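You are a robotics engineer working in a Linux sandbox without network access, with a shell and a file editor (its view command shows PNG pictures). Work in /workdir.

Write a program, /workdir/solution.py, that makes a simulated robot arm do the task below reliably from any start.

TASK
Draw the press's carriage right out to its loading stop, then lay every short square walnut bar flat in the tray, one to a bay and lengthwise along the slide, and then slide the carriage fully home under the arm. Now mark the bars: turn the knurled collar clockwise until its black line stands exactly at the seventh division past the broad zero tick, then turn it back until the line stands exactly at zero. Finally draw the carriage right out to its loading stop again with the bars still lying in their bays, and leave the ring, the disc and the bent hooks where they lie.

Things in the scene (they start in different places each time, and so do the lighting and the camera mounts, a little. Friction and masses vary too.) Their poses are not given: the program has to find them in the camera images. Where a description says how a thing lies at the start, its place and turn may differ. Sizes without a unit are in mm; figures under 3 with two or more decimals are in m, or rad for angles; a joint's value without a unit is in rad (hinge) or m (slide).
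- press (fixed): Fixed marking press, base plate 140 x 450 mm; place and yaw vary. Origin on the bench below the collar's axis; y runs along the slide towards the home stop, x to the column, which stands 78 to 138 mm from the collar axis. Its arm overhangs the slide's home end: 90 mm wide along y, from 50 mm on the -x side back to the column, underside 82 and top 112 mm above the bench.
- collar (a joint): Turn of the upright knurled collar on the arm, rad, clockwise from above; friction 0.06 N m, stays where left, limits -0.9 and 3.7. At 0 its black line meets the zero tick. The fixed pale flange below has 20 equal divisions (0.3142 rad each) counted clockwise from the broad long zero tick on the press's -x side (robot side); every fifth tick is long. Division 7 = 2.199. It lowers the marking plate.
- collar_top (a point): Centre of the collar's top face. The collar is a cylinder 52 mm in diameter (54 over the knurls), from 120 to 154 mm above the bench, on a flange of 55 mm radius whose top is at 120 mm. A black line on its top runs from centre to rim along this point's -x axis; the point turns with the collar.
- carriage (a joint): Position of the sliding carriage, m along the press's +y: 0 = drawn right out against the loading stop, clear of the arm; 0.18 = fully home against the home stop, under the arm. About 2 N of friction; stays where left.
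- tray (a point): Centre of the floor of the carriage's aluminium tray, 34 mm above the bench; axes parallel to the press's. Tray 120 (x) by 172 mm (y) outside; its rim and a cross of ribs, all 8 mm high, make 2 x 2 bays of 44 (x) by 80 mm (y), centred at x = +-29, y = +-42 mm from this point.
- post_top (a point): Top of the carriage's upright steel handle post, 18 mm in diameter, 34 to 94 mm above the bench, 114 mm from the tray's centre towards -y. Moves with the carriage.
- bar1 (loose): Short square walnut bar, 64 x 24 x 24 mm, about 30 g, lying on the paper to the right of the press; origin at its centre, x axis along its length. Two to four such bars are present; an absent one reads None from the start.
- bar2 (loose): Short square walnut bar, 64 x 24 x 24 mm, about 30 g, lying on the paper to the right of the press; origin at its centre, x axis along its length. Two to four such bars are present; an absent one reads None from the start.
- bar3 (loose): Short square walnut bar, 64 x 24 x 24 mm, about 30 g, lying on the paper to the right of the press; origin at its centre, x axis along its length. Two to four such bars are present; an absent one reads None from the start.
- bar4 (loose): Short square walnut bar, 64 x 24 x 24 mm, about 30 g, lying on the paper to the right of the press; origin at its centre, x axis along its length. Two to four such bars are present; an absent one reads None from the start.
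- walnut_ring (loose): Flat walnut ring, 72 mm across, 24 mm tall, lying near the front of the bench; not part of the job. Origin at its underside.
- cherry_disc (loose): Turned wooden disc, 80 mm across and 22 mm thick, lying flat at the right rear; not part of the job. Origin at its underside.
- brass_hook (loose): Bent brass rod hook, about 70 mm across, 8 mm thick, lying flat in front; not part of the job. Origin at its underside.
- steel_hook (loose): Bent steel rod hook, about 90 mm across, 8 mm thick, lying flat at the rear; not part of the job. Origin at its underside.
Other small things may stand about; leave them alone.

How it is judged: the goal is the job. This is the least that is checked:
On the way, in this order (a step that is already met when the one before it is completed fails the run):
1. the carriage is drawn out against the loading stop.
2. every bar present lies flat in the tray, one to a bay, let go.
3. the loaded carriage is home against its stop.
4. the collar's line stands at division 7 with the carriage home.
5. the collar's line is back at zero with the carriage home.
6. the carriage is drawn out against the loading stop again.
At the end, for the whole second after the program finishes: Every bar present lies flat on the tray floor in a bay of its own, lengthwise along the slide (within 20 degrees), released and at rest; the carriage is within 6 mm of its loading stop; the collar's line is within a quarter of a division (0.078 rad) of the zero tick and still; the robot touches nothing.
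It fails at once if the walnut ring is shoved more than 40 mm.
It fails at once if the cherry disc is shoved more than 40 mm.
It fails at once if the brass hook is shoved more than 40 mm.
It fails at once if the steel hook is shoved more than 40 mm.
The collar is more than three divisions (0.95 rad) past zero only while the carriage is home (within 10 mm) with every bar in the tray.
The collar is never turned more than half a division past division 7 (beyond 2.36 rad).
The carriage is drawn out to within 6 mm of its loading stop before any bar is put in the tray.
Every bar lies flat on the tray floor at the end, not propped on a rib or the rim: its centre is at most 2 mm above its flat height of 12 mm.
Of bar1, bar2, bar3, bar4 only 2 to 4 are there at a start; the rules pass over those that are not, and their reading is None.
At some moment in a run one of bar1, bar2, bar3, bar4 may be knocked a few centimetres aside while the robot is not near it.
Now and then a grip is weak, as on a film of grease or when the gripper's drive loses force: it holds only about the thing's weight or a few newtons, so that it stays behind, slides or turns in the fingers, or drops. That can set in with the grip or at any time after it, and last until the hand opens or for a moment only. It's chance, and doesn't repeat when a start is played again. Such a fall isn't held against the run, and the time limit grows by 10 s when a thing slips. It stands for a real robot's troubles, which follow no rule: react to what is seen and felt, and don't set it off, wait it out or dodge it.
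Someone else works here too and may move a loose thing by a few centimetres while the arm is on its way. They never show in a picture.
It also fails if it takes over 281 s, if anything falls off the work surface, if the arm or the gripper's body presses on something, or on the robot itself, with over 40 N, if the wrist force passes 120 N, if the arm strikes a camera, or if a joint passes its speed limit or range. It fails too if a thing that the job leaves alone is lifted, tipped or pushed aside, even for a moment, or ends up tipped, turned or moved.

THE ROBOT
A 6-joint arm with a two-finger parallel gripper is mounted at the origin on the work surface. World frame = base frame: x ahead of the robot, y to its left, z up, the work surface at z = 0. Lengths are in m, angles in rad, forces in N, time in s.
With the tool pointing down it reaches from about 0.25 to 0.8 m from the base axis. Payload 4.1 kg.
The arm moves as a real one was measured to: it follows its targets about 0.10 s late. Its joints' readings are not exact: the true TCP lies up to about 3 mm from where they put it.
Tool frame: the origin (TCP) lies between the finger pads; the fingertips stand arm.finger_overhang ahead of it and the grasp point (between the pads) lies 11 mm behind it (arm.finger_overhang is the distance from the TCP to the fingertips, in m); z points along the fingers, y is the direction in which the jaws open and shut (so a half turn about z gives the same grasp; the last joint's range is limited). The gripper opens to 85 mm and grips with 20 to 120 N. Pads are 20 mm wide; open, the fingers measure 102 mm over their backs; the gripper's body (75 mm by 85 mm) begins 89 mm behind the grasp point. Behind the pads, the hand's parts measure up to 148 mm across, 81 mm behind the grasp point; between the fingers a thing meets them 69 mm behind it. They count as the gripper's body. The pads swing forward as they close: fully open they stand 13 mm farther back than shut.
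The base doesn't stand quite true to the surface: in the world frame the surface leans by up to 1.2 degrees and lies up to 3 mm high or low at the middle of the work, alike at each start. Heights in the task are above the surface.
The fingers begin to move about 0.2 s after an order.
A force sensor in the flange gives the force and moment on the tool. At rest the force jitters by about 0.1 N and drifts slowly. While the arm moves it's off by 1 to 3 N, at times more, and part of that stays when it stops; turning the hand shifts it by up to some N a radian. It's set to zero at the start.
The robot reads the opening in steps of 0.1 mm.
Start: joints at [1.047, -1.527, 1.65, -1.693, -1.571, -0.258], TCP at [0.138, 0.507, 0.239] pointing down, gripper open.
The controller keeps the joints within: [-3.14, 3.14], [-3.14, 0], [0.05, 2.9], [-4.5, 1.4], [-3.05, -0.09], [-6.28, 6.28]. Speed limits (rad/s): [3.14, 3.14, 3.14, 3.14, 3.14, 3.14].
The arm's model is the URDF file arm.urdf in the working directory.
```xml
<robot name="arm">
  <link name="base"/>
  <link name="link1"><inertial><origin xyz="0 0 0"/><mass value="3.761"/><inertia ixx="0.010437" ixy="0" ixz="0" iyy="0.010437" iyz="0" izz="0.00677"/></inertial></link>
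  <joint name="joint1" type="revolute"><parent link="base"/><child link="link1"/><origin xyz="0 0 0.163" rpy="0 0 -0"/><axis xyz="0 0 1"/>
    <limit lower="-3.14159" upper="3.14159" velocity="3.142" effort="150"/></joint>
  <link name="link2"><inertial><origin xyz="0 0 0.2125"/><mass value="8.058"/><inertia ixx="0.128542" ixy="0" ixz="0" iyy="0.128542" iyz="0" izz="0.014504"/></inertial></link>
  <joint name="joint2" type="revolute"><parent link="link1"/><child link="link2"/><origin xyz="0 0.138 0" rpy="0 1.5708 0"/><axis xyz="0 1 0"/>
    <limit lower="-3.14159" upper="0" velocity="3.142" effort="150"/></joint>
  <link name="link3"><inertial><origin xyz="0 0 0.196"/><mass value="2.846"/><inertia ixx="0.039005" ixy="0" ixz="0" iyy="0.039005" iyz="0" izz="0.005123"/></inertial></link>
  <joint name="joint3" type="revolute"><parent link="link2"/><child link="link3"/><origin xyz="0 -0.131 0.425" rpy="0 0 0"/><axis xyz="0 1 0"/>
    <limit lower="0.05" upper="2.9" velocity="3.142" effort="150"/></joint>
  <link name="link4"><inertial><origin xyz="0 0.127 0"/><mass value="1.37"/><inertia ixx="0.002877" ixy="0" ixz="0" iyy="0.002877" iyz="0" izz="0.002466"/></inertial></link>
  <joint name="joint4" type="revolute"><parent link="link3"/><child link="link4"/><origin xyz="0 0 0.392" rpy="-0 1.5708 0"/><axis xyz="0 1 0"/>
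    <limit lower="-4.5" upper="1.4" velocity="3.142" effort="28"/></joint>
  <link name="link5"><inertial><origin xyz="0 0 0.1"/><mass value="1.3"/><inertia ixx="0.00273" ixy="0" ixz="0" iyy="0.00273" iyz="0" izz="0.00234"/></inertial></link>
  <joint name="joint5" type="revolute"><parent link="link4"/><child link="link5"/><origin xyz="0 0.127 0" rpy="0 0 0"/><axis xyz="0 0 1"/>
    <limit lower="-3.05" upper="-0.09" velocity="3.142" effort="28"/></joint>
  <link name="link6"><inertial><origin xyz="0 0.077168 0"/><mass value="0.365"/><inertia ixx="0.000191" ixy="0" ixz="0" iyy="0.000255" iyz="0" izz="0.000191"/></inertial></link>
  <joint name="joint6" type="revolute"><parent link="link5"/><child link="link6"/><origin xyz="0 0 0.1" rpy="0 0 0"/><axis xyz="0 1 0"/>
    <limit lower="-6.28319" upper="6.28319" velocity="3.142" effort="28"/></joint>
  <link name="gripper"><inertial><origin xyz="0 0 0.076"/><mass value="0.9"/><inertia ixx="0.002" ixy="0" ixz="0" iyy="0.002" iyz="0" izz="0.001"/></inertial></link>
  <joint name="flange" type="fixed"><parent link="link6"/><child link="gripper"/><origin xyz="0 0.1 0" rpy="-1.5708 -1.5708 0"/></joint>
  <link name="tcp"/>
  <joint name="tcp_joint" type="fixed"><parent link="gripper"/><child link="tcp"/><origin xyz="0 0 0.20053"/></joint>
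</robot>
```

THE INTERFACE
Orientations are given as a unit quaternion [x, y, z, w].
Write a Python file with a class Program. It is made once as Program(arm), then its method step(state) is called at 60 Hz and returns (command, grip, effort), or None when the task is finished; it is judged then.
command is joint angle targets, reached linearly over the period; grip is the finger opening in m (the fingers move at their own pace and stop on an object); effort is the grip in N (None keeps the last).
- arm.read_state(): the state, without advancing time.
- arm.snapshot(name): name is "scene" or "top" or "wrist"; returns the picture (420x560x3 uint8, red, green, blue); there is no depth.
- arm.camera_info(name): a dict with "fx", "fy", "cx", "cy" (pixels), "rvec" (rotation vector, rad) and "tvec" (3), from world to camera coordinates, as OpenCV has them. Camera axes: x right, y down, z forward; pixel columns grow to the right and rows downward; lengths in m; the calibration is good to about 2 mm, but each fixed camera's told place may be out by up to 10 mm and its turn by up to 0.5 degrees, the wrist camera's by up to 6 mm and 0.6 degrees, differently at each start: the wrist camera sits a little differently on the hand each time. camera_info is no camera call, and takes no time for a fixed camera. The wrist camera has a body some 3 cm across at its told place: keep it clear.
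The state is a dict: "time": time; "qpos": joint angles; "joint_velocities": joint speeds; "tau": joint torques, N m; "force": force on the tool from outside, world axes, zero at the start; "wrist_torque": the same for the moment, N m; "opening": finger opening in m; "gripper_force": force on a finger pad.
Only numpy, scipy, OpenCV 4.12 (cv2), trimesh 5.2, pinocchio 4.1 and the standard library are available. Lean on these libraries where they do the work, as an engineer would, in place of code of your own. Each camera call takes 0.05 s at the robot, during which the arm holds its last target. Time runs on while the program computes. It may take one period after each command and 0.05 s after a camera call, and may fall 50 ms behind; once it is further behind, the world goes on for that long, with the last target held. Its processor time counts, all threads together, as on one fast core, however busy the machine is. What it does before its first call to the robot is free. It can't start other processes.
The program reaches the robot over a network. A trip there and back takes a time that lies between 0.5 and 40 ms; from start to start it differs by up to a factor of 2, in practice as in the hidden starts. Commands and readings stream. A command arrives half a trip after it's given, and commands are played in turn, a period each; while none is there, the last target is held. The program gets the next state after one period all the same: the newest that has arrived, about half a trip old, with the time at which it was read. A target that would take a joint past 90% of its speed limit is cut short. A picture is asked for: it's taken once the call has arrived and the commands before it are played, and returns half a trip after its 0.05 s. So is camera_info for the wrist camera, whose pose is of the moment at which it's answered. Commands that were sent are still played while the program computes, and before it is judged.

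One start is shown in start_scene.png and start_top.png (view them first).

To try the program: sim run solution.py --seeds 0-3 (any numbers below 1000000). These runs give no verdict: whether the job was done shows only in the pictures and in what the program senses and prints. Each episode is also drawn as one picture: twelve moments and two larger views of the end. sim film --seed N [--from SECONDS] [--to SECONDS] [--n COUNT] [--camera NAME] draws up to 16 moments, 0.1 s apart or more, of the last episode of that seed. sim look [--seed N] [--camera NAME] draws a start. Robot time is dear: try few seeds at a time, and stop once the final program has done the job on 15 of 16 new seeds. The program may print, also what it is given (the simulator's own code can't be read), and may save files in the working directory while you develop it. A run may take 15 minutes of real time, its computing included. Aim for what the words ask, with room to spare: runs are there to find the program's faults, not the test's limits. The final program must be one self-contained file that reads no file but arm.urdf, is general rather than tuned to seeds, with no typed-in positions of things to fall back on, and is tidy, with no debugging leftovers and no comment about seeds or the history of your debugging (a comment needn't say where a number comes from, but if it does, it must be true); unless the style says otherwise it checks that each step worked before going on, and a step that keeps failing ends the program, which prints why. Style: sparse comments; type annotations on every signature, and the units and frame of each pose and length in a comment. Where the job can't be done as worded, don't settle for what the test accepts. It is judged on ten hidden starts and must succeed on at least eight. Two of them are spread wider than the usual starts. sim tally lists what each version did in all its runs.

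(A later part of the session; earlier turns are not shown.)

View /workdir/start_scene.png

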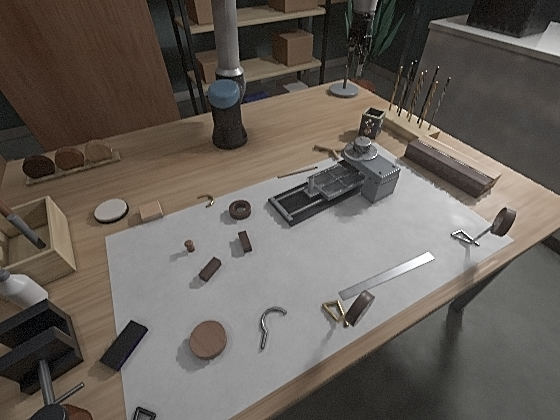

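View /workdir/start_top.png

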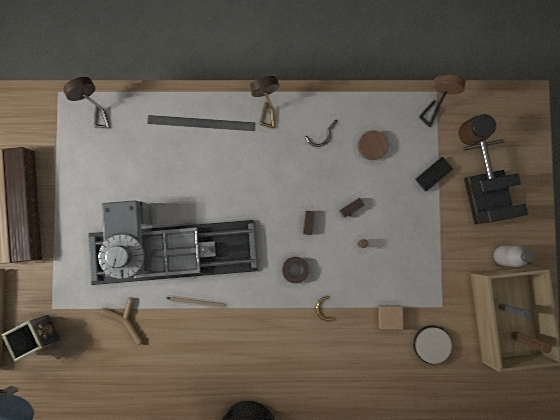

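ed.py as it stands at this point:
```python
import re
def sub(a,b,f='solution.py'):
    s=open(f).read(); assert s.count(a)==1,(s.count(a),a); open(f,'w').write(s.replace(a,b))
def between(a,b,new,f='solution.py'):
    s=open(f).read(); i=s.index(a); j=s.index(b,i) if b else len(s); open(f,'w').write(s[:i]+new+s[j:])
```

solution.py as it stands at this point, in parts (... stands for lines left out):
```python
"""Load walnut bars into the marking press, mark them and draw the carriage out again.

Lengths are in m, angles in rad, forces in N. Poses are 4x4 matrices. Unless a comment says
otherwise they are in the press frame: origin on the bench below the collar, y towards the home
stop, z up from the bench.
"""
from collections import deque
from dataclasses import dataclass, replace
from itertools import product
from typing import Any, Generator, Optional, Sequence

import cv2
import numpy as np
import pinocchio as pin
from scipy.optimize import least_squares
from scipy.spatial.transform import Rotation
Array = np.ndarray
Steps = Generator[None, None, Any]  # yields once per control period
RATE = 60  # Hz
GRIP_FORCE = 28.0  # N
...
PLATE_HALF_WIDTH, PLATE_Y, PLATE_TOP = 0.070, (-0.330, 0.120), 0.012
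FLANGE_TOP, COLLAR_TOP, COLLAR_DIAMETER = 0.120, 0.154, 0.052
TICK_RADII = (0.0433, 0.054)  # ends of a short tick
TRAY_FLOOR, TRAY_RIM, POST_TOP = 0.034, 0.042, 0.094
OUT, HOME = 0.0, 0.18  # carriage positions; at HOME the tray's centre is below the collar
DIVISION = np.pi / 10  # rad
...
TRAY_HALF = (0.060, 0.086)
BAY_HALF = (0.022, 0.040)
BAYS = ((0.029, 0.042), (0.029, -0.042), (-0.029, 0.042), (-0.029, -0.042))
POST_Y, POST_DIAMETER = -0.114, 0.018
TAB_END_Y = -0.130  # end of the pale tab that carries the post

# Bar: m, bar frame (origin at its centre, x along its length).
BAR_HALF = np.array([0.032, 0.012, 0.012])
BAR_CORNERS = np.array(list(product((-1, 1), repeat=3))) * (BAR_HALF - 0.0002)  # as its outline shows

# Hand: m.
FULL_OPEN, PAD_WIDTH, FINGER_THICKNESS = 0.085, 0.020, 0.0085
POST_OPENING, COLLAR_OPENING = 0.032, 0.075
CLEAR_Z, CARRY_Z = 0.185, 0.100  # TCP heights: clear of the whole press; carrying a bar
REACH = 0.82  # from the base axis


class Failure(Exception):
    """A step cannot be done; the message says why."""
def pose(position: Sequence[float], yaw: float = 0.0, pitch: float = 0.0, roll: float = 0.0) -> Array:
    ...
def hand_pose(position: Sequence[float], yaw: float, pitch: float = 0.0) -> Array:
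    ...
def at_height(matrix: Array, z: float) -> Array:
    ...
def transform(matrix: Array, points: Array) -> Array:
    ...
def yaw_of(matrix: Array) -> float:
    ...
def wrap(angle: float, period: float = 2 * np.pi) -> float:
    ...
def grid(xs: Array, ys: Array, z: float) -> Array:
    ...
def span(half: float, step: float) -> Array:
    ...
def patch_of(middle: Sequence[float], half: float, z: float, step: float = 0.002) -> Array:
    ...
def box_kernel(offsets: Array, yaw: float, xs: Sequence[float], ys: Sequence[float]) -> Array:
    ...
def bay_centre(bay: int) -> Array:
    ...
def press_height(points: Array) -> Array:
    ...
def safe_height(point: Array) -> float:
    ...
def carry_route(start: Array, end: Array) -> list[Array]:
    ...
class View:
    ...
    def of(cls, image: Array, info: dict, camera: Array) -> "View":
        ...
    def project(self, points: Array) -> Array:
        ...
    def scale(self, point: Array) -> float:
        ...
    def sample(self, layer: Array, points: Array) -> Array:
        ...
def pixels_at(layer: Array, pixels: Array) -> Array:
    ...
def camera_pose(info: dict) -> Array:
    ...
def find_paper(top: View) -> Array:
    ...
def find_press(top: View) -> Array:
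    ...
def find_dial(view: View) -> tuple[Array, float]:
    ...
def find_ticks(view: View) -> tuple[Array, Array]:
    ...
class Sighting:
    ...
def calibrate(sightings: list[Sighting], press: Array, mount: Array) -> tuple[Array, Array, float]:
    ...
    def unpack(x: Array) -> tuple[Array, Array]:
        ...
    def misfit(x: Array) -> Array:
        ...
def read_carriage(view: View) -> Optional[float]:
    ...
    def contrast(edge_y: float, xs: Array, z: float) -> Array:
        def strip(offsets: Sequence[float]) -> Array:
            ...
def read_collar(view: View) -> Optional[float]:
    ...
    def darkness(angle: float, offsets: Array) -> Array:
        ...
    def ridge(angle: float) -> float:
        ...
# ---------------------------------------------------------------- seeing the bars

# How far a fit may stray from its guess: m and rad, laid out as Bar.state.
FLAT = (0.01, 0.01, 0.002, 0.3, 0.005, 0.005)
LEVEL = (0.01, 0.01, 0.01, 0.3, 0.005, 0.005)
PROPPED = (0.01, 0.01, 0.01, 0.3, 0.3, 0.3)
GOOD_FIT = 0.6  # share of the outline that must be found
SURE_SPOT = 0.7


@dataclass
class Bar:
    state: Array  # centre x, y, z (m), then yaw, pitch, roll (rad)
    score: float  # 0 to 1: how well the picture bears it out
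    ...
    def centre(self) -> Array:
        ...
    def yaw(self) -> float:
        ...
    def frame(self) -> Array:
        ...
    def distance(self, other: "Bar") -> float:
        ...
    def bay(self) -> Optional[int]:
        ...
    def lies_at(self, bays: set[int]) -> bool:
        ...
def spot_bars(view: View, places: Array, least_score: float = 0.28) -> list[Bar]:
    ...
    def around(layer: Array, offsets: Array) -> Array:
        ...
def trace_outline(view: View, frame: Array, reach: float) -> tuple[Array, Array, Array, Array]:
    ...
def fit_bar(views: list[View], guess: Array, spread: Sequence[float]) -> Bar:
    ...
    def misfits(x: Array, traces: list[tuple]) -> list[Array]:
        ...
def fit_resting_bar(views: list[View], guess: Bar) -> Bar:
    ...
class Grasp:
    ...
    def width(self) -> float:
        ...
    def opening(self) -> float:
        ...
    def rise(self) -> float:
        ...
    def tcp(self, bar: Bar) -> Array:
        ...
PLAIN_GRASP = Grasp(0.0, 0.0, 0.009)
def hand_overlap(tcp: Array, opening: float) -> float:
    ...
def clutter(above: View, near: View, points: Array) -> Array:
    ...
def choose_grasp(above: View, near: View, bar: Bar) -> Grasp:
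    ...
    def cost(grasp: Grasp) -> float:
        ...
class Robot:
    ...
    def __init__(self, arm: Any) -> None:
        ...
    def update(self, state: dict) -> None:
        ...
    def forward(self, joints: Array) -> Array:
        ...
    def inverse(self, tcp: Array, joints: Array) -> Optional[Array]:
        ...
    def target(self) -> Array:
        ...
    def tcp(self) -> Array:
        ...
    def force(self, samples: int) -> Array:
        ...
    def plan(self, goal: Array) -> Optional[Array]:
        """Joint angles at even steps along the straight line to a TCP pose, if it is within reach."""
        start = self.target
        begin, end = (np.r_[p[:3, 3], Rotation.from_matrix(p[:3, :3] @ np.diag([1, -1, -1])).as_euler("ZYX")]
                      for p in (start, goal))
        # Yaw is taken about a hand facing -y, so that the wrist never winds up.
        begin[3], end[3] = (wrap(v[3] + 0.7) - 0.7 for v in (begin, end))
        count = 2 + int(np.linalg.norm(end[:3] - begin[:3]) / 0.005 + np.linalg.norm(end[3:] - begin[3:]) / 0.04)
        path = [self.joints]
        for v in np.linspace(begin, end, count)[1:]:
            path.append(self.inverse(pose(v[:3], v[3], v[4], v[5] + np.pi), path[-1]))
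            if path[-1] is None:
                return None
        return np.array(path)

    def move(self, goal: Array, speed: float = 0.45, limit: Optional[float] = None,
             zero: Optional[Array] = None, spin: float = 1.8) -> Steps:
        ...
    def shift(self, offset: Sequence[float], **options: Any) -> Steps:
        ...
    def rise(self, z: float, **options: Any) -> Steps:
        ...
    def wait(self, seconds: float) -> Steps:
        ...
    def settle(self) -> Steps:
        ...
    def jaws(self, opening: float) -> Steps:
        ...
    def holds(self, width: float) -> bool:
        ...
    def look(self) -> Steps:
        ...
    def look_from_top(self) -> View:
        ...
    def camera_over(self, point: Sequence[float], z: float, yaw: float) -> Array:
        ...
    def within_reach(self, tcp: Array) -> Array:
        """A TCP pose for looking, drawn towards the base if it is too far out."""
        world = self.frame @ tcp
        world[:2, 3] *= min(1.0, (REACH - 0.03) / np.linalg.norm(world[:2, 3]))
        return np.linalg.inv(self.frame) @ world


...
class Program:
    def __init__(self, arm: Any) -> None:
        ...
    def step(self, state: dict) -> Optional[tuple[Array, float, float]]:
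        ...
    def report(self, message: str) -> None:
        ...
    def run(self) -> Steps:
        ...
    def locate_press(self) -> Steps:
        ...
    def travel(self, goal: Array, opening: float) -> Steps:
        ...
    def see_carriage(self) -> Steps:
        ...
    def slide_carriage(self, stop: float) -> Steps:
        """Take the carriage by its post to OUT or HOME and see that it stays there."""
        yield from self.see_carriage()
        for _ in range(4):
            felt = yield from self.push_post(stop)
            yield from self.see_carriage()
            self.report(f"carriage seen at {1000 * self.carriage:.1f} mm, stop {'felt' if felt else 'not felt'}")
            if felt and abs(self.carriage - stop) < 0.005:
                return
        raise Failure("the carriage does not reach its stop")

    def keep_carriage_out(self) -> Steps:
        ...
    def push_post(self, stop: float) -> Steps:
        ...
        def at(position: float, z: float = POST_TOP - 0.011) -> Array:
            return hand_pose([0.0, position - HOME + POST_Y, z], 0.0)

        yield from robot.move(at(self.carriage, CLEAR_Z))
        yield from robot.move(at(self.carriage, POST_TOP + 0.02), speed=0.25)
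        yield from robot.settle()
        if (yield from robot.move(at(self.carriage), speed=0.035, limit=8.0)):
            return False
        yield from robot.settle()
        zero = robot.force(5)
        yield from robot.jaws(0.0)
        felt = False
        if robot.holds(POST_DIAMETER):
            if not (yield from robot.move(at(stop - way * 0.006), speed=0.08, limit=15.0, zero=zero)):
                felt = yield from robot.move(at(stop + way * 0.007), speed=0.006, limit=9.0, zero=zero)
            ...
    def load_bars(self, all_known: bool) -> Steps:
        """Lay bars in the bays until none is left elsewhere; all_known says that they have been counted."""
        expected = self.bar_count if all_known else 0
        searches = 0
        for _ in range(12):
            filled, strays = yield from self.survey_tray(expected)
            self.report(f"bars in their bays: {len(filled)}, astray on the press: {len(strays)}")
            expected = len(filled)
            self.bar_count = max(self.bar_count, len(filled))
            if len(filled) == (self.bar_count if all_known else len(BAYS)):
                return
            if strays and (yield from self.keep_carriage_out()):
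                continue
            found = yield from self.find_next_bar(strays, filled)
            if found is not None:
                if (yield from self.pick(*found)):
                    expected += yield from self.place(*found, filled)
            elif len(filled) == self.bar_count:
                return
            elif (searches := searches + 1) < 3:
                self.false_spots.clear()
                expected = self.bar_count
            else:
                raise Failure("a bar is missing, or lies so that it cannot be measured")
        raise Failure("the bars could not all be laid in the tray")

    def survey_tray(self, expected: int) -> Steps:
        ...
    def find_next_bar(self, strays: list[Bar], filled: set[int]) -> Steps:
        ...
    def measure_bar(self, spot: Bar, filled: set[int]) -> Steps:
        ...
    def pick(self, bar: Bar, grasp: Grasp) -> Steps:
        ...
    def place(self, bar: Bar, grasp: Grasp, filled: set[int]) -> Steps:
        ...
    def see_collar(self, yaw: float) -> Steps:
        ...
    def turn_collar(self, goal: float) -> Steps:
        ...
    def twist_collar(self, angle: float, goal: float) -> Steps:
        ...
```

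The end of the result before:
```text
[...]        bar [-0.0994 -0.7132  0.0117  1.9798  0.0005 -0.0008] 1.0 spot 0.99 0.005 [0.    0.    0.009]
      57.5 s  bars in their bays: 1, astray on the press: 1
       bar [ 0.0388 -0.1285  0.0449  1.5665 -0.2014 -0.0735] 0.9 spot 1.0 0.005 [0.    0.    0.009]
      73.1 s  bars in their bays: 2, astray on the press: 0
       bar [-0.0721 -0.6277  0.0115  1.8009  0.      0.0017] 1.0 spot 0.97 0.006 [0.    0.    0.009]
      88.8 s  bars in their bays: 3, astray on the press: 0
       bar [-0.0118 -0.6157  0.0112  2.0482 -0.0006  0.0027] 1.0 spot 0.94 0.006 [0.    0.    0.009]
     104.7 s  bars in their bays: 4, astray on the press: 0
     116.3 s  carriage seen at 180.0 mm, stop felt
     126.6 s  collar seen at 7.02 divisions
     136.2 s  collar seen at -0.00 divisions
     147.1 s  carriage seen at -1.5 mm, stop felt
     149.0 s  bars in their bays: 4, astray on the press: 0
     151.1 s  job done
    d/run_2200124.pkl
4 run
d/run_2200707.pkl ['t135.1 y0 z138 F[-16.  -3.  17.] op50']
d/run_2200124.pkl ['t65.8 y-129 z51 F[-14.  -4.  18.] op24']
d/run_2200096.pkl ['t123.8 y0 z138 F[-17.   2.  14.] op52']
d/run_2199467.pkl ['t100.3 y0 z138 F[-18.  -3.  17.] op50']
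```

```bash
cd /workdir; python3 - <<'E'
from ed import *
sub('''            elif len(filled) == self.bar_count:
                return
''','''            elif len(filled) == self.bar_count:
                all_known = True  # the tray is checked once more, as the arm has been away from it
''')
sub('speed=0.006, limit=9.0, zero=zero)','speed=0.006, limit=7.0)')
sub('''            if felt and abs(self.carriage - stop) < 0.005:
''','''            shortfall = HOME - self.carriage if stop == HOME else self.carriage - OUT
            if felt and shortfall < 0.0025:
''')
sub('''drawn towards the base if it is too far out."""
        world = self.frame @ tcp
        world[:2, 3] *= min(1.0, (REACH - 0.03) / np.linalg.norm(world[:2, 3]))
''','''moved if need be to an easy distance from the base."""
        world = self.frame @ tcp
        radius = np.linalg.norm(world[:2, 3])
        world[:2, 3] *= np.clip(radius, 0.3, REACH - 0.03) / radius
''')
sub('# Yaw is taken about a hand facing -y, so that the wrist never winds up.','# Yaw stays within one fixed turn, so that the wrist never winds up.')
sub('SURE_SPOT = 0.7','SURE_SPOT = 0.7  # score above which a patch is very likely a bar')
sub('POST_OPENING, COLLAR_OPENING = 0.032, 0.075','POST_OPENING, COLLAR_OPENING = 0.032, 0.075  # on the way down to each')
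sub('''Lengths are in m, angles in rad, forces in N. Poses are 4x4 matrices. Unless a comment says
otherwise they are in the press frame: origin on the bench below the collar, y towards the home
stop, z up from the bench.''','''Lengths are in m, angles in rad, forces in N. Poses are 4x4 matrices. Unless a comment says
otherwise, poses and points are in the press frame: origin on the bench below the collar, x towards
the column, y towards the home stop, z up from the bench.''')
E
cat solution.py; python3 -m pyflakes solution.py 2>&1 | head; awk 'length>120' solution.py
```

```text
"""Load walnut bars into the marking press, mark them and draw the carriage out again.

Lengths are in m, angles in rad, forces in N. Poses are 4x4 matrices. Unless a comment says
otherwise, poses and points are in the press frame: origin on the bench below the collar, x towards
the column, y towards the home stop, z up from the bench.
"""
from collections import deque
from dataclasses import dataclass, replace
from itertools import product
from typing import Any, Generator, Optional, Sequence

import cv2
import numpy as np
import pinocchio as pin
from scipy.optimize import least_squares
from scipy.spatial.transform import Rotation

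Array = np.ndarray
Steps = Generator[None, None, Any]  # yields once per control period

RATE = 60  # Hz
GRIP_FORCE = 28.0  # N

# Press: m, press frame.
PLATE_HALF_WIDTH, PLATE_Y, PLATE_TOP = 0.070, (-0.330, 0.120), 0.012
FLANGE_TOP, COLLAR_TOP, COLLAR_DIAMETER = 0.120, 0.154, 0.052
TICK_RADII = (0.0433, 0.054)  # ends of a short tick
TRAY_FLOOR, TRAY_RIM, POST_TOP = 0.034, 0.042, 0.094
OUT, HOME = 0.0, 0.18  # carriage positions; at HOME the tray's centre is below the collar
DIVISION = np.pi / 10  # rad

# Carriage: m, from the tray's centre along the press's axes.
TRAY_HALF = (0.060, 0.086)
BAY_HALF = (0.022, 0.040)
BAYS = ((0.029, 0.042), (0.029, -0.042), (-0.029, 0.042), (-0.029, -0.042))
POST_Y, POST_DIAMETER = -0.114, 0.018
TAB_END_Y = -0.130  # end of the pale tab that carries the post

# Bar: m, bar frame (origin at its centre, x along its length).
BAR_HALF = np.array([0.032, 0.012, 0.012])
BAR_CORNERS = np.array(list(product((-1, 1), repeat=3))) * (BAR_HALF - 0.0002)  # as its outline shows

# Hand: m.
FULL_OPEN, PAD_WIDTH, FINGER_THICKNESS = 0.085, 0.020, 0.0085
POST_OPENING, COLLAR_OPENING = 0.032, 0.075  # on the way down to each
CLEAR_Z, CARRY_Z = 0.185, 0.100  # TCP heights: clear of the whole press; carrying a bar
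REACH = 0.82  # from the base axis


class Failure(Exception):
    """A step cannot be done; the message says why."""


# ---------------------------------------------------------------- geometry

def pose(position: Sequence[float], yaw: float = 0.0, pitch: float = 0.0, roll: float = 0.0) -> Array:
    """Pose from a position (m) and z-y-x angles (rad), all in one parent frame."""
    matrix = np.eye(4)
    matrix[:3, :3] = pin.rpy.rpyToMatrix(float(roll), float(pitch), float(yaw))
    matrix[:3, 3] = position
    return matrix


def hand_pose(position: Sequence[float], yaw: float, pitch: float = 0.0) -> Array:
    """TCP pose with the fingers down and the camera's side towards yaw."""
    return pose(position, yaw, pitch, np.pi)


def at_height(matrix: Array, z: float) -> Array:
    """The same pose at height z (m)."""
    return pose([0.0, 0.0, z - matrix[2, 3]]) @ matrix


def transform(matrix: Array, points: Array) -> Array:
    return points @ matrix[:3, :3].T + matrix[:3, 3]


def yaw_of(matrix: Array) -> float:
    return float(np.arctan2(matrix[1, 0], matrix[0, 0]))


def wrap(angle: float, period: float = 2 * np.pi) -> float:
    return (angle + period / 2) % period - period / 2


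def grid(xs: Array, ys: Array, z: float) -> Array:
    """Points (m) of a level plane, with x along the columns and y along the rows."""
    x, y = np.meshgrid(xs, ys)
    return np.dstack([x, y, np.full_like(x, z)])


def span(half: float, step: float) -> Array:
    count = round(half / step)
    return np.arange(-count, count + 1) * step


def patch_of(middle: Sequence[float], half: float, z: float, step: float = 0.002) -> Array:
    """Points (n x 3, m) that fill a level square about middle."""
    return grid(middle[0] + span(half, step), middle[1] + span(half, step), z).reshape(-1, 3)


def box_kernel(offsets: Array, yaw: float, xs: Sequence[float], ys: Sequence[float]) -> Array:
    """Averaging kernel over the rectangle xs by ys (m) turned by yaw, on a square of offsets (m)."""
    x, y = np.meshgrid(offsets, offsets)
    u, v = x * np.cos(yaw) + y * np.sin(yaw), y * np.cos(yaw) - x * np.sin(yaw)
    inside = (u >= min(xs)) & (u <= max(xs)) & (v >= min(ys)) & (v <= max(ys))
    return (inside / inside.sum()).astype(np.float32)


def bay_centre(bay: int) -> Array:
    """Centre (m) of a bar lying in the bay, with the carriage drawn out."""
    return np.array([BAYS[bay][0], BAYS[bay][1] - HOME, TRAY_FLOOR + BAR_HALF[2]])


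def press_height(points: Array) -> Array:
    """Height (m) of the press at each point's x and y, with the carriage drawn out."""
    x, y = points[..., 0], points[..., 1]
    on_plate = (abs(x) < PLATE_HALF_WIDTH) & (y > PLATE_Y[0]) & (y < PLATE_Y[1])
    return np.select(
        [(abs(y) < 0.055) & (x > -0.055) & (x < 0.138),
         np.hypot(x, y + HOME - POST_Y) < POST_DIAMETER / 2,
         (abs(x) < TRAY_HALF[0]) & (abs(y + HOME) < TRAY_HALF[1]),
         on_plate & (abs(x) < TRAY_HALF[0]),
         on_plate],
        [FLANGE_TOP, POST_TOP, TRAY_RIM, 0.028, PLATE_TOP], 0.0)


def safe_height(point: Array) -> float:
    """TCP height (m) at which the hand may pass over a point (m)."""
    return CLEAR_Z if abs(point[0]) < 0.22 and point[1] > -0.16 else POST_TOP + 0.03


def carry_route(start: Array, end: Array) -> list[Array]:
    """TCP waypoints (m) for a held bar: low, round the post and into the tray from the robot's side."""
    post = np.array([0.0, POST_Y - HOME])
    beside_bay, behind = (-0.115, end[1]), post[1] - 0.08
    detours = [[beside_bay], [(-0.085, behind), beside_bay], [(start[0], behind), (-0.085, behind), beside_bay]]
    if start[0] < 0 or start[1] > post[1]:
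        detours.insert(0, [])
    for corners in detours:
        route = [start[:2], *corners, end[:2]]
        way = np.concatenate([np.linspace(a, b, 40) for a, b in zip(route, route[1:])])
        if np.linalg.norm(way - post, axis=1).min() > 0.06:
            return [np.array([*point, CARRY_Z]) for point in route[1:]]
    return [np.array([*end[:2], POST_TOP + 0.045])]  # it starts beside the post: go over the top


# ---------------------------------------------------------------- pictures

@dataclass
class View:
    grey: Array
    colour: Array  # RGB as a share of the paper's
    brown: Array  # 0 to 1: how much each pixel looks like dark wood of any kind
    walnut: Array  # the same for walnut alone, which is redder than the bench in shadow
    focal: Array  # px
    centre: Array  # px
    camera: Array  # camera pose in the frame in which points are given

    @classmethod
    def of(cls, image: Array, info: dict, camera: Array) -> "View":
        rgb = cv2.GaussianBlur(image.astype(np.float32), (0, 0), 0.7)
        few = rgb[::4, ::4].reshape(-1, 3)
        few = few[np.ptp(few, axis=1) <= 0.15 * few.mean(axis=1)]
        level = few.mean(axis=1)
        colour = rgb / np.median(few[level >= 0.85 * np.percentile(level, 75)], axis=0)
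        red, green, blue = cv2.split(colour)
        redness = np.clip(((red - green) / (red + green + 0.1) - 0.012) / 0.02, 0, 1)
        level = (red + green + blue) / 3
        hue = cv2.blur(redness * (red - green), (3, 3)) / np.maximum(cv2.blur(redness * (red - blue), (3, 3)), 1e-4)
        brown = redness * np.clip((0.75 - level) / 0.3, 0, 1)
        walnut = np.maximum(redness * np.clip((hue - 0.5) / 0.13, 0, 1) * np.clip((0.95 - level) / 0.3, 0, 1), 0.2 * brown)
        grey = cv2.cvtColor(image, cv2.COLOR_RGB2GRAY).astype(np.float32)
        return cls(grey, colour, brown, walnut, np.array([info["fx"], info["fy"]]),
                   np.array([info["cx"], info["cy"]]), camera)

    def project(self, points: Array) -> Array:
        """Pixels of points (m)."""
        local = (points - self.camera[:3, 3]) @ self.camera[:3, :3]
        return local[..., :2] / local[..., 2:] * self.focal + self.centre

    def scale(self, point: Array) -> float:
        """Pixels per m at a point (m)."""
        return self.focal[0] / np.linalg.norm(point - self.camera[:3, 3])

    def sample(self, layer: Array, points: Array) -> Array:
        """Values of a picture layer at a two-dimensional array of points (m)."""
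        return pixels_at(layer, self.project(points))


def pixels_at(layer: Array, pixels: Array) -> Array:
    blocks = np.array_split(pixels.astype(np.float32), 1 + len(pixels) // 30000)  # OpenCV's limit on rows
    return np.concatenate([cv2.remap(layer, block, None, cv2.INTER_LINEAR) for block in blocks])


def camera_pose(info: dict) -> Array:
    """Told pose of a camera, world frame."""
    extrinsic = pose(np.ravel(info["tvec"]))
    extrinsic[:3, :3] = Rotation.from_rotvec(np.ravel(info["rvec"])).as_matrix()
    return np.linalg.inv(extrinsic)


# ---------------------------------------------------------------- seeing the press

def find_paper(top: View) -> Array:
    """Points (m) within reach, on the paper or just off it; the view and the result are in the world frame."""
    points = grid(0.55 + span(0.4, 0.004), span(0.8, 0.004), BAR_HALF[2])
    colour = top.sample(top.colour, points)
    level = colour.mean(axis=2)
    pale = ((level > 0.6) & (np.ptp(colour, axis=2) < 0.1 * level)).astype(np.uint8)
    _, labels, stats, _ = cv2.connectedComponentsWithStats(
        cv2.morphologyEx(pale, cv2.MORPH_OPEN, np.ones((3, 3))))
    sheet = labels == 1 + np.argmax(stats[1:, cv2.CC_STAT_AREA])
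    area = cv2.fillConvexPoly(np.zeros_like(pale), cv2.convexHull(cv2.findNonZero(sheet.astype(np.uint8))), 1)
    points = points[cv2.dilate(area, np.ones((29, 29))) > 0]
    return points[np.linalg.norm(points[:, :2], axis=1) < REACH]


def find_press(top: View) -> Array:
    """Rough press pose from its dark plate; the view and the result are in the world frame."""
    step = 0.004
    points = grid(0.55 + span(0.45, step), 0.1 + span(0.65, step), PLATE_TOP)
    level = np.log(top.sample(top.colour, points).mean(axis=2) + 0.1)
    offsets = span(0.26, step)
    w, h = PLATE_HALF_WIDTH, (PLATE_Y[1] - PLATE_Y[0]) / 2
    best_score, best = 0.0, None
    for yaw in span(0.7, 0.025):
        sides = [((-w - 0.012, -w), (-w, -w + 0.009), (-h, h)), ((w, w + 0.012), (w - 0.009, w), (-h, 0.04))]
        kernels = [box_kernel(offsets, yaw, outer, ys) - box_kernel(offsets, yaw, inner, ys)
                   for outer, inner, ys in sides]
        kernels.append(sum(box_kernel(offsets, yaw, (-w, w), (s * h, s * (h + 0.016))) / 2
                           - box_kernel(offsets, yaw, (-w, w), (s * h, s * (h - 0.016))) / 2 for s in (-1, 1)))
        score = np.prod([np.maximum(cv2.filter2D(level, -1, k), 0) for k in kernels], axis=0)
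        _, peak, _, (column, row) = cv2.minMaxLoc(score)
        if peak > best_score:
            best_score, best = peak, pose([*points[row, column, :2], 0.0], yaw)
    if best_score < 0.005:
        raise Failure("the press was not found in the top picture")
    press = best @ pose([0.0, -np.mean(PLATE_Y), 0.0])
    shift, _ = find_dial(replace(top, camera=np.linalg.inv(press) @ top.camera))
    return press @ pose([*np.clip(shift, -0.025, 0.025), 0.0])


def find_dial(view: View) -> tuple[Array, float]:
    """Shift (m) and turn (rad) of the flange's ring of ticks from where the view expects it."""
    step = 0.001
    axis = span(0.1, step)
    flat = view.sample(view.grey, grid(axis, axis, FLANGE_TOP))
    ground = cv2.morphologyEx(flat, cv2.MORPH_CLOSE, np.ones((5, 5)))
    lines = cv2.GaussianBlur(np.minimum((ground - flat) / (ground + 10), 0.4), (0, 0), 0.8)
    x, y = np.meshgrid(span(0.055, step), span(0.055, step))
    ring = (np.hypot(x, y) > TICK_RADII[0]) & (np.hypot(x, y) < TICK_RADII[1])
    matches = []
    for turn in span(0.1, 0.02):
        ticks = np.exp(-(wrap(np.arctan2(y, x) - turn, DIVISION) / 0.025) ** 2)
        template = ((ticks - ticks[ring].mean()) * ring).astype(np.float32)
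        _, peak, _, place = cv2.minMaxLoc(cv2.matchTemplate(lines, template, cv2.TM_CCORR))
        matches.append((peak, place, turn))
    _, place, turn = max(matches)
    return axis[np.array(place) + len(x) // 2], turn


def find_ticks(view: View) -> tuple[Array, Array]:
    """Inner ends of the short ticks that show: their points (m) and their pixels."""
    shift, turn = find_dial(view)
    step, search = 0.0001, 0.0025
    along, across = np.meshgrid(span(0.003, step), span(0.0025, step))
    template = cv2.GaussianBlur(-((along > 0) & (abs(across) < 0.00075)).astype(np.float32), (0, 0), 4)
    patch = grid(TICK_RADII[0] + span(0.003 + search, step), span(0.0025 + search, step), FLANGE_TOP)
    end = np.array([TICK_RADII[0], 0.0, FLANGE_TOP])
    points, pixels = [], []
    for angle in [k * DIVISION for k in range(20) if k % 5]:
        frame = pose([*shift, 0.0], angle + turn)
        match = cv2.matchTemplate(view.sample(view.grey, transform(frame, patch)), template,
                                  cv2.TM_CCOEFF_NORMED)
        _, peak, _, place = cv2.minMaxLoc(match)
        offset = np.array(place) * step - search
        if peak > 0.75 and abs(offset).max() < search - step:
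            points.append(transform(pose(np.zeros(3), angle), end))
            pixels.append(view.project(transform(frame, end + [*offset, 0.0])))
    return np.array(points), np.array(pixels)


@dataclass
class Sighting:
    view: View
    tcp: Array  # TCP pose, world frame
    points: Array  # tick ends, m, press frame
    pixels: Array


def calibrate(sightings: list[Sighting], press: Array, mount: Array) -> tuple[Array, Array, float]:
    """Refine the press pose (world frame) and the camera's mount (TCP frame); also the misfit in px."""
    spread = np.array([0.02, 0.02, 0.005, 0.05, 0.015, 0.015] + [0.004] * 3 + [0.008] * 3)

    def unpack(x: Array) -> tuple[Array, Array]:
        change = x * spread
        return press @ pose(change[:3], *change[3:6]), mount @ pose(change[6:9], *change[9:])

    def misfit(x: Array) -> Array:
        new_press, new_mount = unpack(x)
        to_press = np.linalg.inv(new_press)
        return np.concatenate([replace(s.view, camera=to_press @ s.tcp @ new_mount).project(s.points) - s.pixels
                               for s in sightings]).ravel()

    fit = least_squares(lambda x: np.concatenate([misfit(x) / 0.4, x]), np.zeros(12), loss="soft_l1")
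    return *unpack(fit.x), float(np.median(abs(misfit(fit.x))))


def read_carriage(view: View) -> Optional[float]:
    """Carriage position (m), from the ends of the tray and the tab against the dark plate."""
    step = 0.0005
    positions = np.arange(OUT - 0.012, HOME + 0.012, step)
    level = np.log(view.grey + 10)

    def contrast(edge_y: float, xs: Array, z: float) -> Array:
        def strip(offsets: Sequence[float]) -> Array:
            return np.mean([view.sample(level, grid(np.r_[-xs, xs], positions - HOME + edge_y + dy, z))
                            for dy in offsets], axis=0)
        rise = strip((0.0007, 0.0015, 0.003)) - strip((-0.0007, -0.0015, -0.003))
        return np.maximum(rise.mean(axis=1), 0)

    score = np.sqrt(contrast(-TRAY_HALF[1], np.array([0.024, 0.027, 0.030, 0.049, 0.052, 0.055]), TRAY_RIM)
                    * contrast(TAB_END_Y, np.linspace(0.011, 0.018, 5), TRAY_FLOOR))
< truncated lines 325-762 >
...= yield from robot.look()
            points, pixels = find_ticks(view)
            if len(points) >= 8:
                sightings.append(Sighting(view, robot.frame @ robot.tcp, points, pixels))
                robot.frame, robot.mount, misfit = calibrate(sightings, rough_press, told_mount)
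        if len(sightings) < 4 or misfit > 0.8:
            raise Failure("the flange's ticks could not be measured")
        self.report(f"press found from {len(sightings)} views, misfit {misfit:.2f} px")

    def travel(self, goal: Array, opening: float) -> Steps:
        """Take the empty hand to a TCP pose; the jaws go to the opening (m) once it has risen clear."""
        robot = self.robot
        way = np.linspace(robot.target[:3, 3], goal[:3, 3], 30)
        z = max(goal[2, 3], *map(safe_height, way))
        yield from robot.rise(min(z, CLEAR_Z), speed=0.3)
        robot.grip = opening
        yield from robot.move(at_height(goal, z))
        if z > goal[2, 3] + 0.001:
            yield from robot.move(goal, speed=0.3)

    # ---- carriage

    def see_carriage(self) -> Steps:
        robot = self.robot
        for x in (0.02, 0.06, -0.02):  # m; glare differs between the viewpoints
            over_edge = robot.camera_over([x, self.carriage - HOME - TRAY_HALF[1]], CLEAR_Z, 0.0)
            yield from self.travel(over_edge, POST_OPENING)
            position = read_carriage((yield from robot.look()))
            if position is not None:
                self.carriage = position
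                return
        raise Failure("the carriage could not be seen")

    def slide_carriage(self, stop: float) -> Steps:
        """Take the carriage by its post to OUT or HOME and see that it stays there."""
        yield from self.see_carriage()
        for _ in range(4):
            felt = yield from self.push_post(stop)
            yield from self.see_carriage()
            self.report(f"carriage seen at {1000 * self.carriage:.1f} mm, stop {'felt' if felt else 'not felt'}")
            shortfall = HOME - self.carriage if stop == HOME else self.carriage - OUT
            if felt and shortfall < 0.0025:
                return
        raise Failure("the carriage does not reach its stop")

    def keep_carriage_out(self) -> Steps:
        """Draw the carriage out again if it has been pushed off its stop; return whether it had."""
        yield from self.see_carriage()
        pushed = self.carriage > OUT + 0.0025
        if pushed:
            yield from self.slide_carriage(OUT)
        return pushed

    def push_post(self, stop: float) -> Steps:
        """Grip the post and move it until the stop (m) is felt; return whether it was."""
        robot = self.robot
        way = 1.0 if stop == HOME else -1.0

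        def at(position: float, z: float = POST_TOP - 0.011) -> Array:
            return hand_pose([0.0, position - HOME + POST_Y, z], 0.0)

        yield from robot.move(at(self.carriage, CLEAR_Z))
        yield from robot.move(at(self.carriage, POST_TOP + 0.02), speed=0.25)
        yield from robot.settle()
        if (yield from robot.move(at(self.carriage), speed=0.035, limit=8.0)):
            return False
        yield from robot.settle()
        zero = robot.force(5)
        yield from robot.jaws(0.0)
        felt = False
        if robot.holds(POST_DIAMETER):
            if not (yield from robot.move(at(stop - way * 0.006), speed=0.08, limit=15.0, zero=zero)):
                felt = yield from robot.move(at(stop + way * 0.007), speed=0.006, limit=7.0)
            yield from robot.settle()
            self.carriage = float(np.clip(robot.tcp[1, 3] + HOME - POST_Y, OUT, HOME))
        yield from robot.jaws(POST_OPENING)
        return felt

    # ---- bars

    def load_bars(self, all_known: bool) -> Steps:
        """Lay bars in the bays until none is left elsewhere; all_known says that they have been counted."""
        expected = self.bar_count if all_known else 0
        searches = 0
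        for _ in range(12):
            filled, strays = yield from self.survey_tray(expected)
            self.report(f"bars in their bays: {len(filled)}, astray on the press: {len(strays)}")
            expected = len(filled)
            self.bar_count = max(self.bar_count, len(filled))
            if len(filled) == (self.bar_count if all_known else len(BAYS)):
                return
            if strays and (yield from self.keep_carriage_out()):
                continue
            found = yield from self.find_next_bar(strays, filled)
            if found is not None:
                if (yield from self.pick(*found)):
                    expected += yield from self.place(*found, filled)
            elif len(filled) == self.bar_count:
                all_known = True  # the tray is checked once more, as the arm has been away from it
            elif (searches := searches + 1) < 3:
                self.false_spots.clear()
                expected = self.bar_count
            else:
                raise Failure("a bar is missing, or lies so that it cannot be measured")
        raise Failure("the bars could not all be laid in the tray")

    def survey_tray(self, expected: int) -> Steps:
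        """Return the bays that hold a well-laid bar, and any other bars on the press."""
        robot = self.robot
        filled: set[int] = set()
        strays: list[Bar] = []
        for x, y in ((0.0, -0.03), (0.05, 0.0), (-0.05, -0.04)):  # m from the tray; glare differs between them
            yield from self.travel(robot.camera_over([x, y - HOME], CLEAR_Z + 0.02, -np.pi / 2), FULL_OPEN)
            view = yield from robot.look()
            for spot in spot_bars(view, patch_of((0.0, -HOME), 0.15, bay_centre(0)[2] + 0.004)):
                bay = fit_bar([view], np.r_[spot.centre[:2], bay_centre(0)[2], spot.state[3:]], FLAT).bay()
                if bay is not None:
                    filled.add(bay)
                elif press_height(spot.centre) > 0 and all(spot.distance(other) > 0.02 for other in strays):
                    strays.append(spot)
            strays = [bar for bar in strays if not bar.lies_at(filled)]
            if not strays and len(filled) >= expected:
                break
        return filled, strays

    def find_next_bar(self, strays: list[Bar], filled: set[int]) -> Steps:
        """Hover over a bar that is not in a bay; return it with a grasp, or None if there is none."""
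        robot = self.robot
        for parked in (False, True):
            if parked:
                yield from self.travel(hand_pose(transform(np.linalg.inv(robot.frame), self.parking), 0.0), FULL_OPEN)
                yield from robot.settle()
            spots = [] if parked else list(strays)
            if not spots:
                spots = spot_bars(robot.look_from_top(), self.bench_places, 0.5)
            for spot in spots:
                if spot.lies_at(filled) or any(spot.distance(other) < 0.02 for other in self.false_spots):
                    continue
                if parked or strays or spot.score > SURE_SPOT:
                    found = yield from self.measure_bar(spot, filled)
                    if found is not None:
                        return found
        return None

    def measure_bar(self, spot: Bar, filled: set[int]) -> Steps:
        """See a bar from two sides and end hovering over it; return it with a grasp, or None."""
        robot = self.robot
        first = spot
        for x, y in ((0.0, 0.0), (-0.04, 0.0), (0.0, 0.03)):  # m from the bar; glare differs between them
            station = robot.camera_over(spot.centre[:2] + [x, y], CLEAR_Z, yaw_of(PLAIN_GRASP.tcp(spot)))
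            if first.score > SURE_SPOT:
                station[2, 3] = max(safe_height(station[:3, 3]), safe_height(spot.centre))
            yield from self.travel(station, PLAIN_GRASP.opening)
            above = yield from robot.look()
            rest_z = min(press_height(spot.centre), TRAY_FLOOR + 0.004) + BAR_HALF[2]
            fits = [fit_resting_bar([above], near) for near in spot_bars(above, patch_of(spot.centre, 0.11, rest_z))]
            fits = [fit for fit in fits if fit.score > GOOD_FIT and fit.centre[2] > -0.005 and not fit.lies_at(filled)]
            if not fits:
                if first.score > SURE_SPOT:
                    continue
                break
            spot = min(fits, key=spot.distance)
            hover = at_height(PLAIN_GRASP.tcp(spot), max(spot.centre[2], rest_z) + 0.066)
            while hand_overlap(hover, FULL_OPEN) > 0:
                hover[2, 3] += 0.01
            if spot.centre[1] > PLATE_Y[0] - 0.13:
                yield from robot.move(at_height(hover, station[2, 3]))
            yield from robot.move(hover, speed=0.25)
            near = yield from robot.look()
            bar = fit_resting_bar([above, near], spot)
            if bar.score > GOOD_FIT and bar.distance(spot) < 0.008 and bar.centre[2] > 0.005:
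                if abs(bar.centre[2] - BAR_HALF[2]) < 0.004:  # it lies on the bench
                    bar.state[2] = (bar.centre[2] + BAR_HALF[2]) / 2
                self.bar_count = max(self.bar_count, len(filled) + 1)
                return bar, choose_grasp(above, near, bar)
            self.report("the two looks at a bar disagree; looking again")
        self.false_spots.append(first)
        return None

    def pick(self, bar: Bar, grasp: Grasp) -> Steps:
        """Grip a bar from the hover and lift it a little; return whether it came along."""
        robot = self.robot
        tcp = grasp.tcp(bar)
        if grasp != PLAIN_GRASP:
            yield from robot.move(at_height(tcp, robot.target[2, 3]))
            yield from robot.jaws(grasp.opening)
        if ((yield from robot.move(pose([0.0, 0.0, 0.025]) @ tcp, speed=0.06, limit=10.0))
                or (yield from robot.move(tcp, speed=0.03, limit=7.0))):
            self.report("the fingers met something on the way down")
            return False
        yield from robot.settle()
        yield from robot.jaws(0.0)
        if robot.holds(grasp.width):
            yield from robot.shift([0.0, 0.0, 0.015], speed=0.06)
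            yield from robot.settle()
            if robot.holds(grasp.width):
                if robot.state["gripper_force"] > 0.4 * GRIP_FORCE:
                    return True
                yield from robot.move(tcp, speed=0.02, limit=3.0)
        self.report("the grip on the bar did not hold")
        yield from robot.jaws(grasp.opening)
        return False

    def place(self, bar: Bar, grasp: Grasp, filled: set[int]) -> Steps:
        """Carry the held bar to a free bay and set it down by touch; return whether it got there."""
        robot = self.robot
        order = (0, 2, 1, 3) if grasp.turn else (0, 1, 2, 3)  # a hand turned across is wide beside the post
        bay = next(bay for bay in order if bay not in filled)
        if grasp.turn:
            seat = hand_pose(bay_centre(bay) + [0.0, 0.0, grasp.rise], 0.0)
        else:
            ahead = grasp.shift * np.cos(bar.yaw - yaw_of(robot.target))  # m from the bar's centre along the hand's x
            seat = hand_pose(bay_centre(bay) + [0.0, -ahead, grasp.rise], -np.pi / 2)

        route = carry_route(robot.target[:3, 3], seat[:3, 3])
        yield from robot.rise(route[0][2], speed=0.2)
        for point in route:
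            if robot.holds(grasp.width):
                yield from robot.move(hand_pose(point, yaw_of(seat)), speed=0.35)
        if robot.holds(grasp.width):
            yield from robot.move(pose([0.0, 0.0, 0.035]) @ seat, speed=0.15)
            yield from robot.settle()
            zero = robot.force(5)
            if not (yield from robot.move(pose([0.0, 0.0, 0.004]) @ seat, speed=0.03, limit=5.0, zero=zero)):
                yield from robot.move(pose([0.0, 0.0, -0.003]) @ seat, speed=0.008, limit=3.0, zero=zero)
            # The opening fingers must pass over the ribs.
            yield from robot.rise(max(robot.target[2, 3], seat[2, 3] - 0.0005) + 0.001)
            yield from robot.settle()
        arrived = robot.holds(grasp.width)
        if not arrived:
            self.report("the bar slipped out of the fingers")
        yield from robot.jaws(grasp.width + (0.008 if grasp.turn else 0.014))
        yield from robot.rise(CARRY_Z, speed=0.15)
        return arrived

    # ---- collar

    def see_collar(self, yaw: float) -> Steps:
        """Read the collar's turn (rad) from above it, with the hand at about that yaw (rad)."""
        for offset in (0.0, -0.5, 0.5):
            yield from self.travel(hand_pose([0.0, 0.0, CLEAR_Z], yaw + offset), COLLAR_OPENING)
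            angle = read_collar((yield from self.robot.look()))
            if angle is not None:
                return angle
        raise Failure("the collar's line could not be seen")

    def turn_collar(self, goal: float) -> Steps:
        """Turn the collar until its line, seen after letting go, stands at goal (rad, clockwise)."""
        robot = self.robot
        angle = yield from self.see_collar(0.4 if goal else yaw_of(robot.target))
        for _ in range(5):
            yield from self.twist_collar(angle, goal)
            angle = yield from self.see_collar(yaw_of(robot.target))
            self.report(f"collar seen at {angle / DIVISION:.2f} divisions")
            if abs(goal - angle) < 0.025:
                return
        raise Failure("the collar does not turn to its mark")

    def twist_collar(self, angle: float, goal: float) -> Steps:
        """Grip the collar, turn it from angle to goal (rad, clockwise) while watching its line, and let go."""
        robot = self.robot
        yaw = (goal - angle) / 2 - 0.6
        grip_point = [0.0, 0.0, COLLAR_TOP - 0.016]
        yield from robot.move(hand_pose([0.0, 0.0, CLEAR_Z], yaw))
        yield from robot.settle()
        if (yield from robot.move(hand_pose(grip_point, yaw), speed=0.04, limit=8.0)):
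            self.report("the fingers met something on the way down")
            return
        yield from robot.jaws(0.0)
        for _ in range(5):
            seen = read_collar((yield from robot.look()))
            seen = angle if seen is None else seen
            if abs(seen - angle) > 0.12 or not robot.holds(COLLAR_DIAMETER):
                self.report("the collar does not follow the fingers")
                break
            error = goal - seen
            if abs(error) < 0.008:
                break
            turn = error - 0.15 * np.sign(error) if abs(error) > 0.3 else error
            yaw, angle = yaw - turn, seen + turn
            yield from robot.move(hand_pose(grip_point, yaw), spin=0.9)
        yield from robot.jaws(COLLAR_OPENING)
        yield from robot.wait(0.3)
        walnut = np.maximum(redness * np.clip((hue - 0.5) / 0.13, 0, 1) * np.clip((0.95 - level) / 0.3, 0, 1), 0.2 * brown)
            joints = joints + np.linalg.solve(pin.computeFrameJacobian(self.model, self.data, joints, self.tcp_id), error)
```

```bash
cd /workdir; python3 - <<'E'
from ed import *
sub('''        walnut = np.maximum(redness * np.clip((hue - 0.5) / 0.13, 0, 1) * np.clip((0.95 - level) / 0.3, 0, 1), 0.2 * brown)
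''','''        walnut = redness * np.clip((hue - 0.5) / 0.13, 0, 1) * np.clip((0.95 - level) / 0.3, 0, 1)
        walnut = np.maximum(walnut, 0.2 * brown)
''')
sub('''            joints = joints + np.linalg.solve(pin.computeFrameJacobian(self.model, self.data, joints, self.tcp_id), error)
''','''            jacobian = pin.computeFrameJacobian(self.model, self.data, joints, self.tcp_id)
            joints = joints + np.linalg.solve(jacobian, error)
''')
sub('''    def at(position: float, z: float = POST_TOP - 0.011) -> Array:
''','''    def at(position: float, z: float = POST_TOP - 0.011) -> Array:
            """TCP pose at height z (m) on the post's axis, for a carriage position (m)."""
''')
sub("grip_point = [0.0, 0.0, COLLAR_TOP - 0.016]","grip_point = [0.0, 0.0, COLLAR_TOP - 0.016]  # m")
E
sim run solution.py --seeds 2000-2007 | tee f1.txt | grep -v "bars in their bays: ., astray on the press: 0"
```

```text
seed 2000: ran (124.92 s, 2.03 s of it while the program computed)
  peaks (forces smoothed over 0.04 s; joint_speed as a share of its limit): {'wrist_N': 14.89, 'joint_speed': 0.57}; upsets: ['bar2 was moved 18 mm at 11.8 s', 'bar2 knocked at 56.0 s']
  printed:
      10.4 s  press found from 7 views, misfit 0.10 px
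      21.1 s  carriage seen at -1.0 mm, stop felt
      62.0 s  bars in their bays: 1, astray on the press: 1
      88.5 s  carriage seen at 180.0 mm, stop felt
      99.2 s  collar seen at 7.00 divisions
     108.9 s  collar seen at -0.01 divisions
     119.7 s  carriage seen at -1.0 mm, stop felt
     123.6 s  job done
seed 2001: ran (135.33 s, 1.68 s of it while the program computed)
  peaks (forces smoothed over 0.04 s; joint_speed as a share of its limit): {'wrist_N': 14.11, 'joint_speed': 0.57}
  printed:
      10.2 s  press found from 7 views, misfit 0.10 px
      21.3 s  carriage seen at -1.5 mm, stop felt
      98.8 s  carriage seen at 179.5 mm, stop felt
     109.4 s  collar seen at 6.99 divisions
     119.1 s  collar seen at 0.06 divisions
     130.0 s  carriage seen at -1.5 mm, stop felt
     134.0 s  job done
seed 2002: ran (112.32 s, 1.72 s of it while the program computed)
  peaks (forces smoothed over 0.04 s; joint_speed as a share of its limit): {'wrist_N': 17.11, 'joint_speed': 0.57}
  printed:
      10.3 s  press found from 7 views, misfit 0.13 px
      21.2 s  carriage seen at -2.0 mm, stop felt
      74.0 s  carriage seen at 179.5 mm, stop felt
      84.9 s  collar seen at 7.00 divisions
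      94.7 s  collar seen at 0.01 divisions
     106.0 s  carriage seen at -2.0 mm, stop felt
     111.0 s  job done
seed 2003: ran (136.64 s, 1.49 s of it while the program computed)
  peaks (forces smoothed over 0.04 s; joint_speed as a share of its limit): {'wrist_N': 16.82, 'joint_speed': 0.57}
  printed:
      10.4 s  press found from 7 views, misfit 0.11 px
      21.6 s  carriage seen at -1.0 mm, stop felt
      99.1 s  carriage seen at 179.5 mm, stop felt
     110.0 s  collar seen at 6.99 divisions
     120.6 s  collar seen at -0.01 divisions
     131.4 s  carriage seen at -1.0 mm, stop felt
     135.3 s  job done
seed 2004: ran (130.97 s, 2.14 s of it while the program computed)
  peaks (forces smoothed over 0.04 s; joint_speed as a share of its limit): {'wrist_N': 13.15, 'joint_speed': 0.57}; upsets: ['bar2 was moved 35 mm at 24.2 s', 'bar2 knocked at 40.4 s']
  printed:
      10.4 s  press found from 7 views, misfit 0.13 px
      21.1 s  carriage seen at -1.5 mm, stop felt
      92.1 s  carriage seen at 179.5 mm, stop felt
     103.1 s  collar seen at 7.01 divisions
     113.8 s  collar seen at 0.04 divisions
     124.6 s  carriage seen at -1.5 mm, stop felt
     129.6 s  job done
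seed 2005: ran (124.62 s, 1.88 s of it while the program computed)
  peaks (forces smoothed over 0.04 s; joint_speed as a share of its limit): {'wrist_N': 15.4, 'joint_speed': 0.57}; upsets: ['bar2 was moved 27 mm at 16.7 s', 'bar2 knocked at 38.8 s']
  printed:
      10.6 s  press found from 7 views, misfit 0.13 px
      20.6 s  carriage seen at -1.0 mm, stop felt
      88.8 s  carriage seen at 180.0 mm, stop felt
      99.0 s  collar seen at 6.99 divisions
     108.7 s  collar seen at -0.03 divisions
     119.5 s  carriage seen at -1.0 mm, stop felt
     123.3 s  job done
seed 2006: ran (138.4 s, 2.18 s of it while the program computed)
  peaks (forces smoothed over 0.04 s; joint_speed as a share of its limit): {'wrist_N': 11.54, 'joint_speed': 0.57}; upsets: ['bar1 was moved 24 mm at 24.0 s', 'bar2 knocked at 50.0 s']
  printed:
      10.4 s  press found from 7 views, misfit 0.11 px
      20.9 s  carriage seen at -1.5 mm, stop felt
      62.7 s  the grip on the bar did not hold
     102.6 s  carriage seen at 179.5 mm, stop felt
     112.5 s  collar seen at 7.00 divisions
     122.2 s  collar seen at -0.02 divisions
     133.1 s  carriage seen at -1.5 mm, stop felt
     137.0 s  job done
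seed 2007: ran (133.3 s, 1.29 s of it while the program computed)
  peaks (forces smoothed over 0.04 s; joint_speed as a share of its limit): {'wrist_N': 13.04, 'joint_speed': 0.57}; upsets: ['bar1 was moved 34 mm at 23.8 s', 'bar2 knocked at 35.7 s']
  printed:
      10.4 s  press found from 7 views, misfit 0.11 px
      20.9 s  carriage seen at -1.5 mm, stop felt
      97.3 s  carriage seen at 179.5 mm, stop felt
     107.5 s  collar seen at 7.02 divisions
     117.2 s  collar seen at 0.01 divisions
     128.1 s  carriage seen at -1.5 mm, stop felt
     131.9 s  job done
seed 2000 drawn, picture: /workdir/pics/film_26_2000.png
seed 2001 drawn, picture: /workdir/pics/film_26_2001.png
seed 2002 drawn, picture: /workdir/pics/film_26_2002.png
seed 2003 drawn, picture: /workdir/pics/film_26_2003.png
seed 2004 drawn, picture: /workdir/pics/film_26_2004.png
seed 2005 drawn, picture: /workdir/pics/film_26_2005.png
seed 2006 drawn, picture: /workdir/pics/film_26_2006.png
seed 2007 drawn, picture: /workdir/pics/film_26_2007.png
8 run
```

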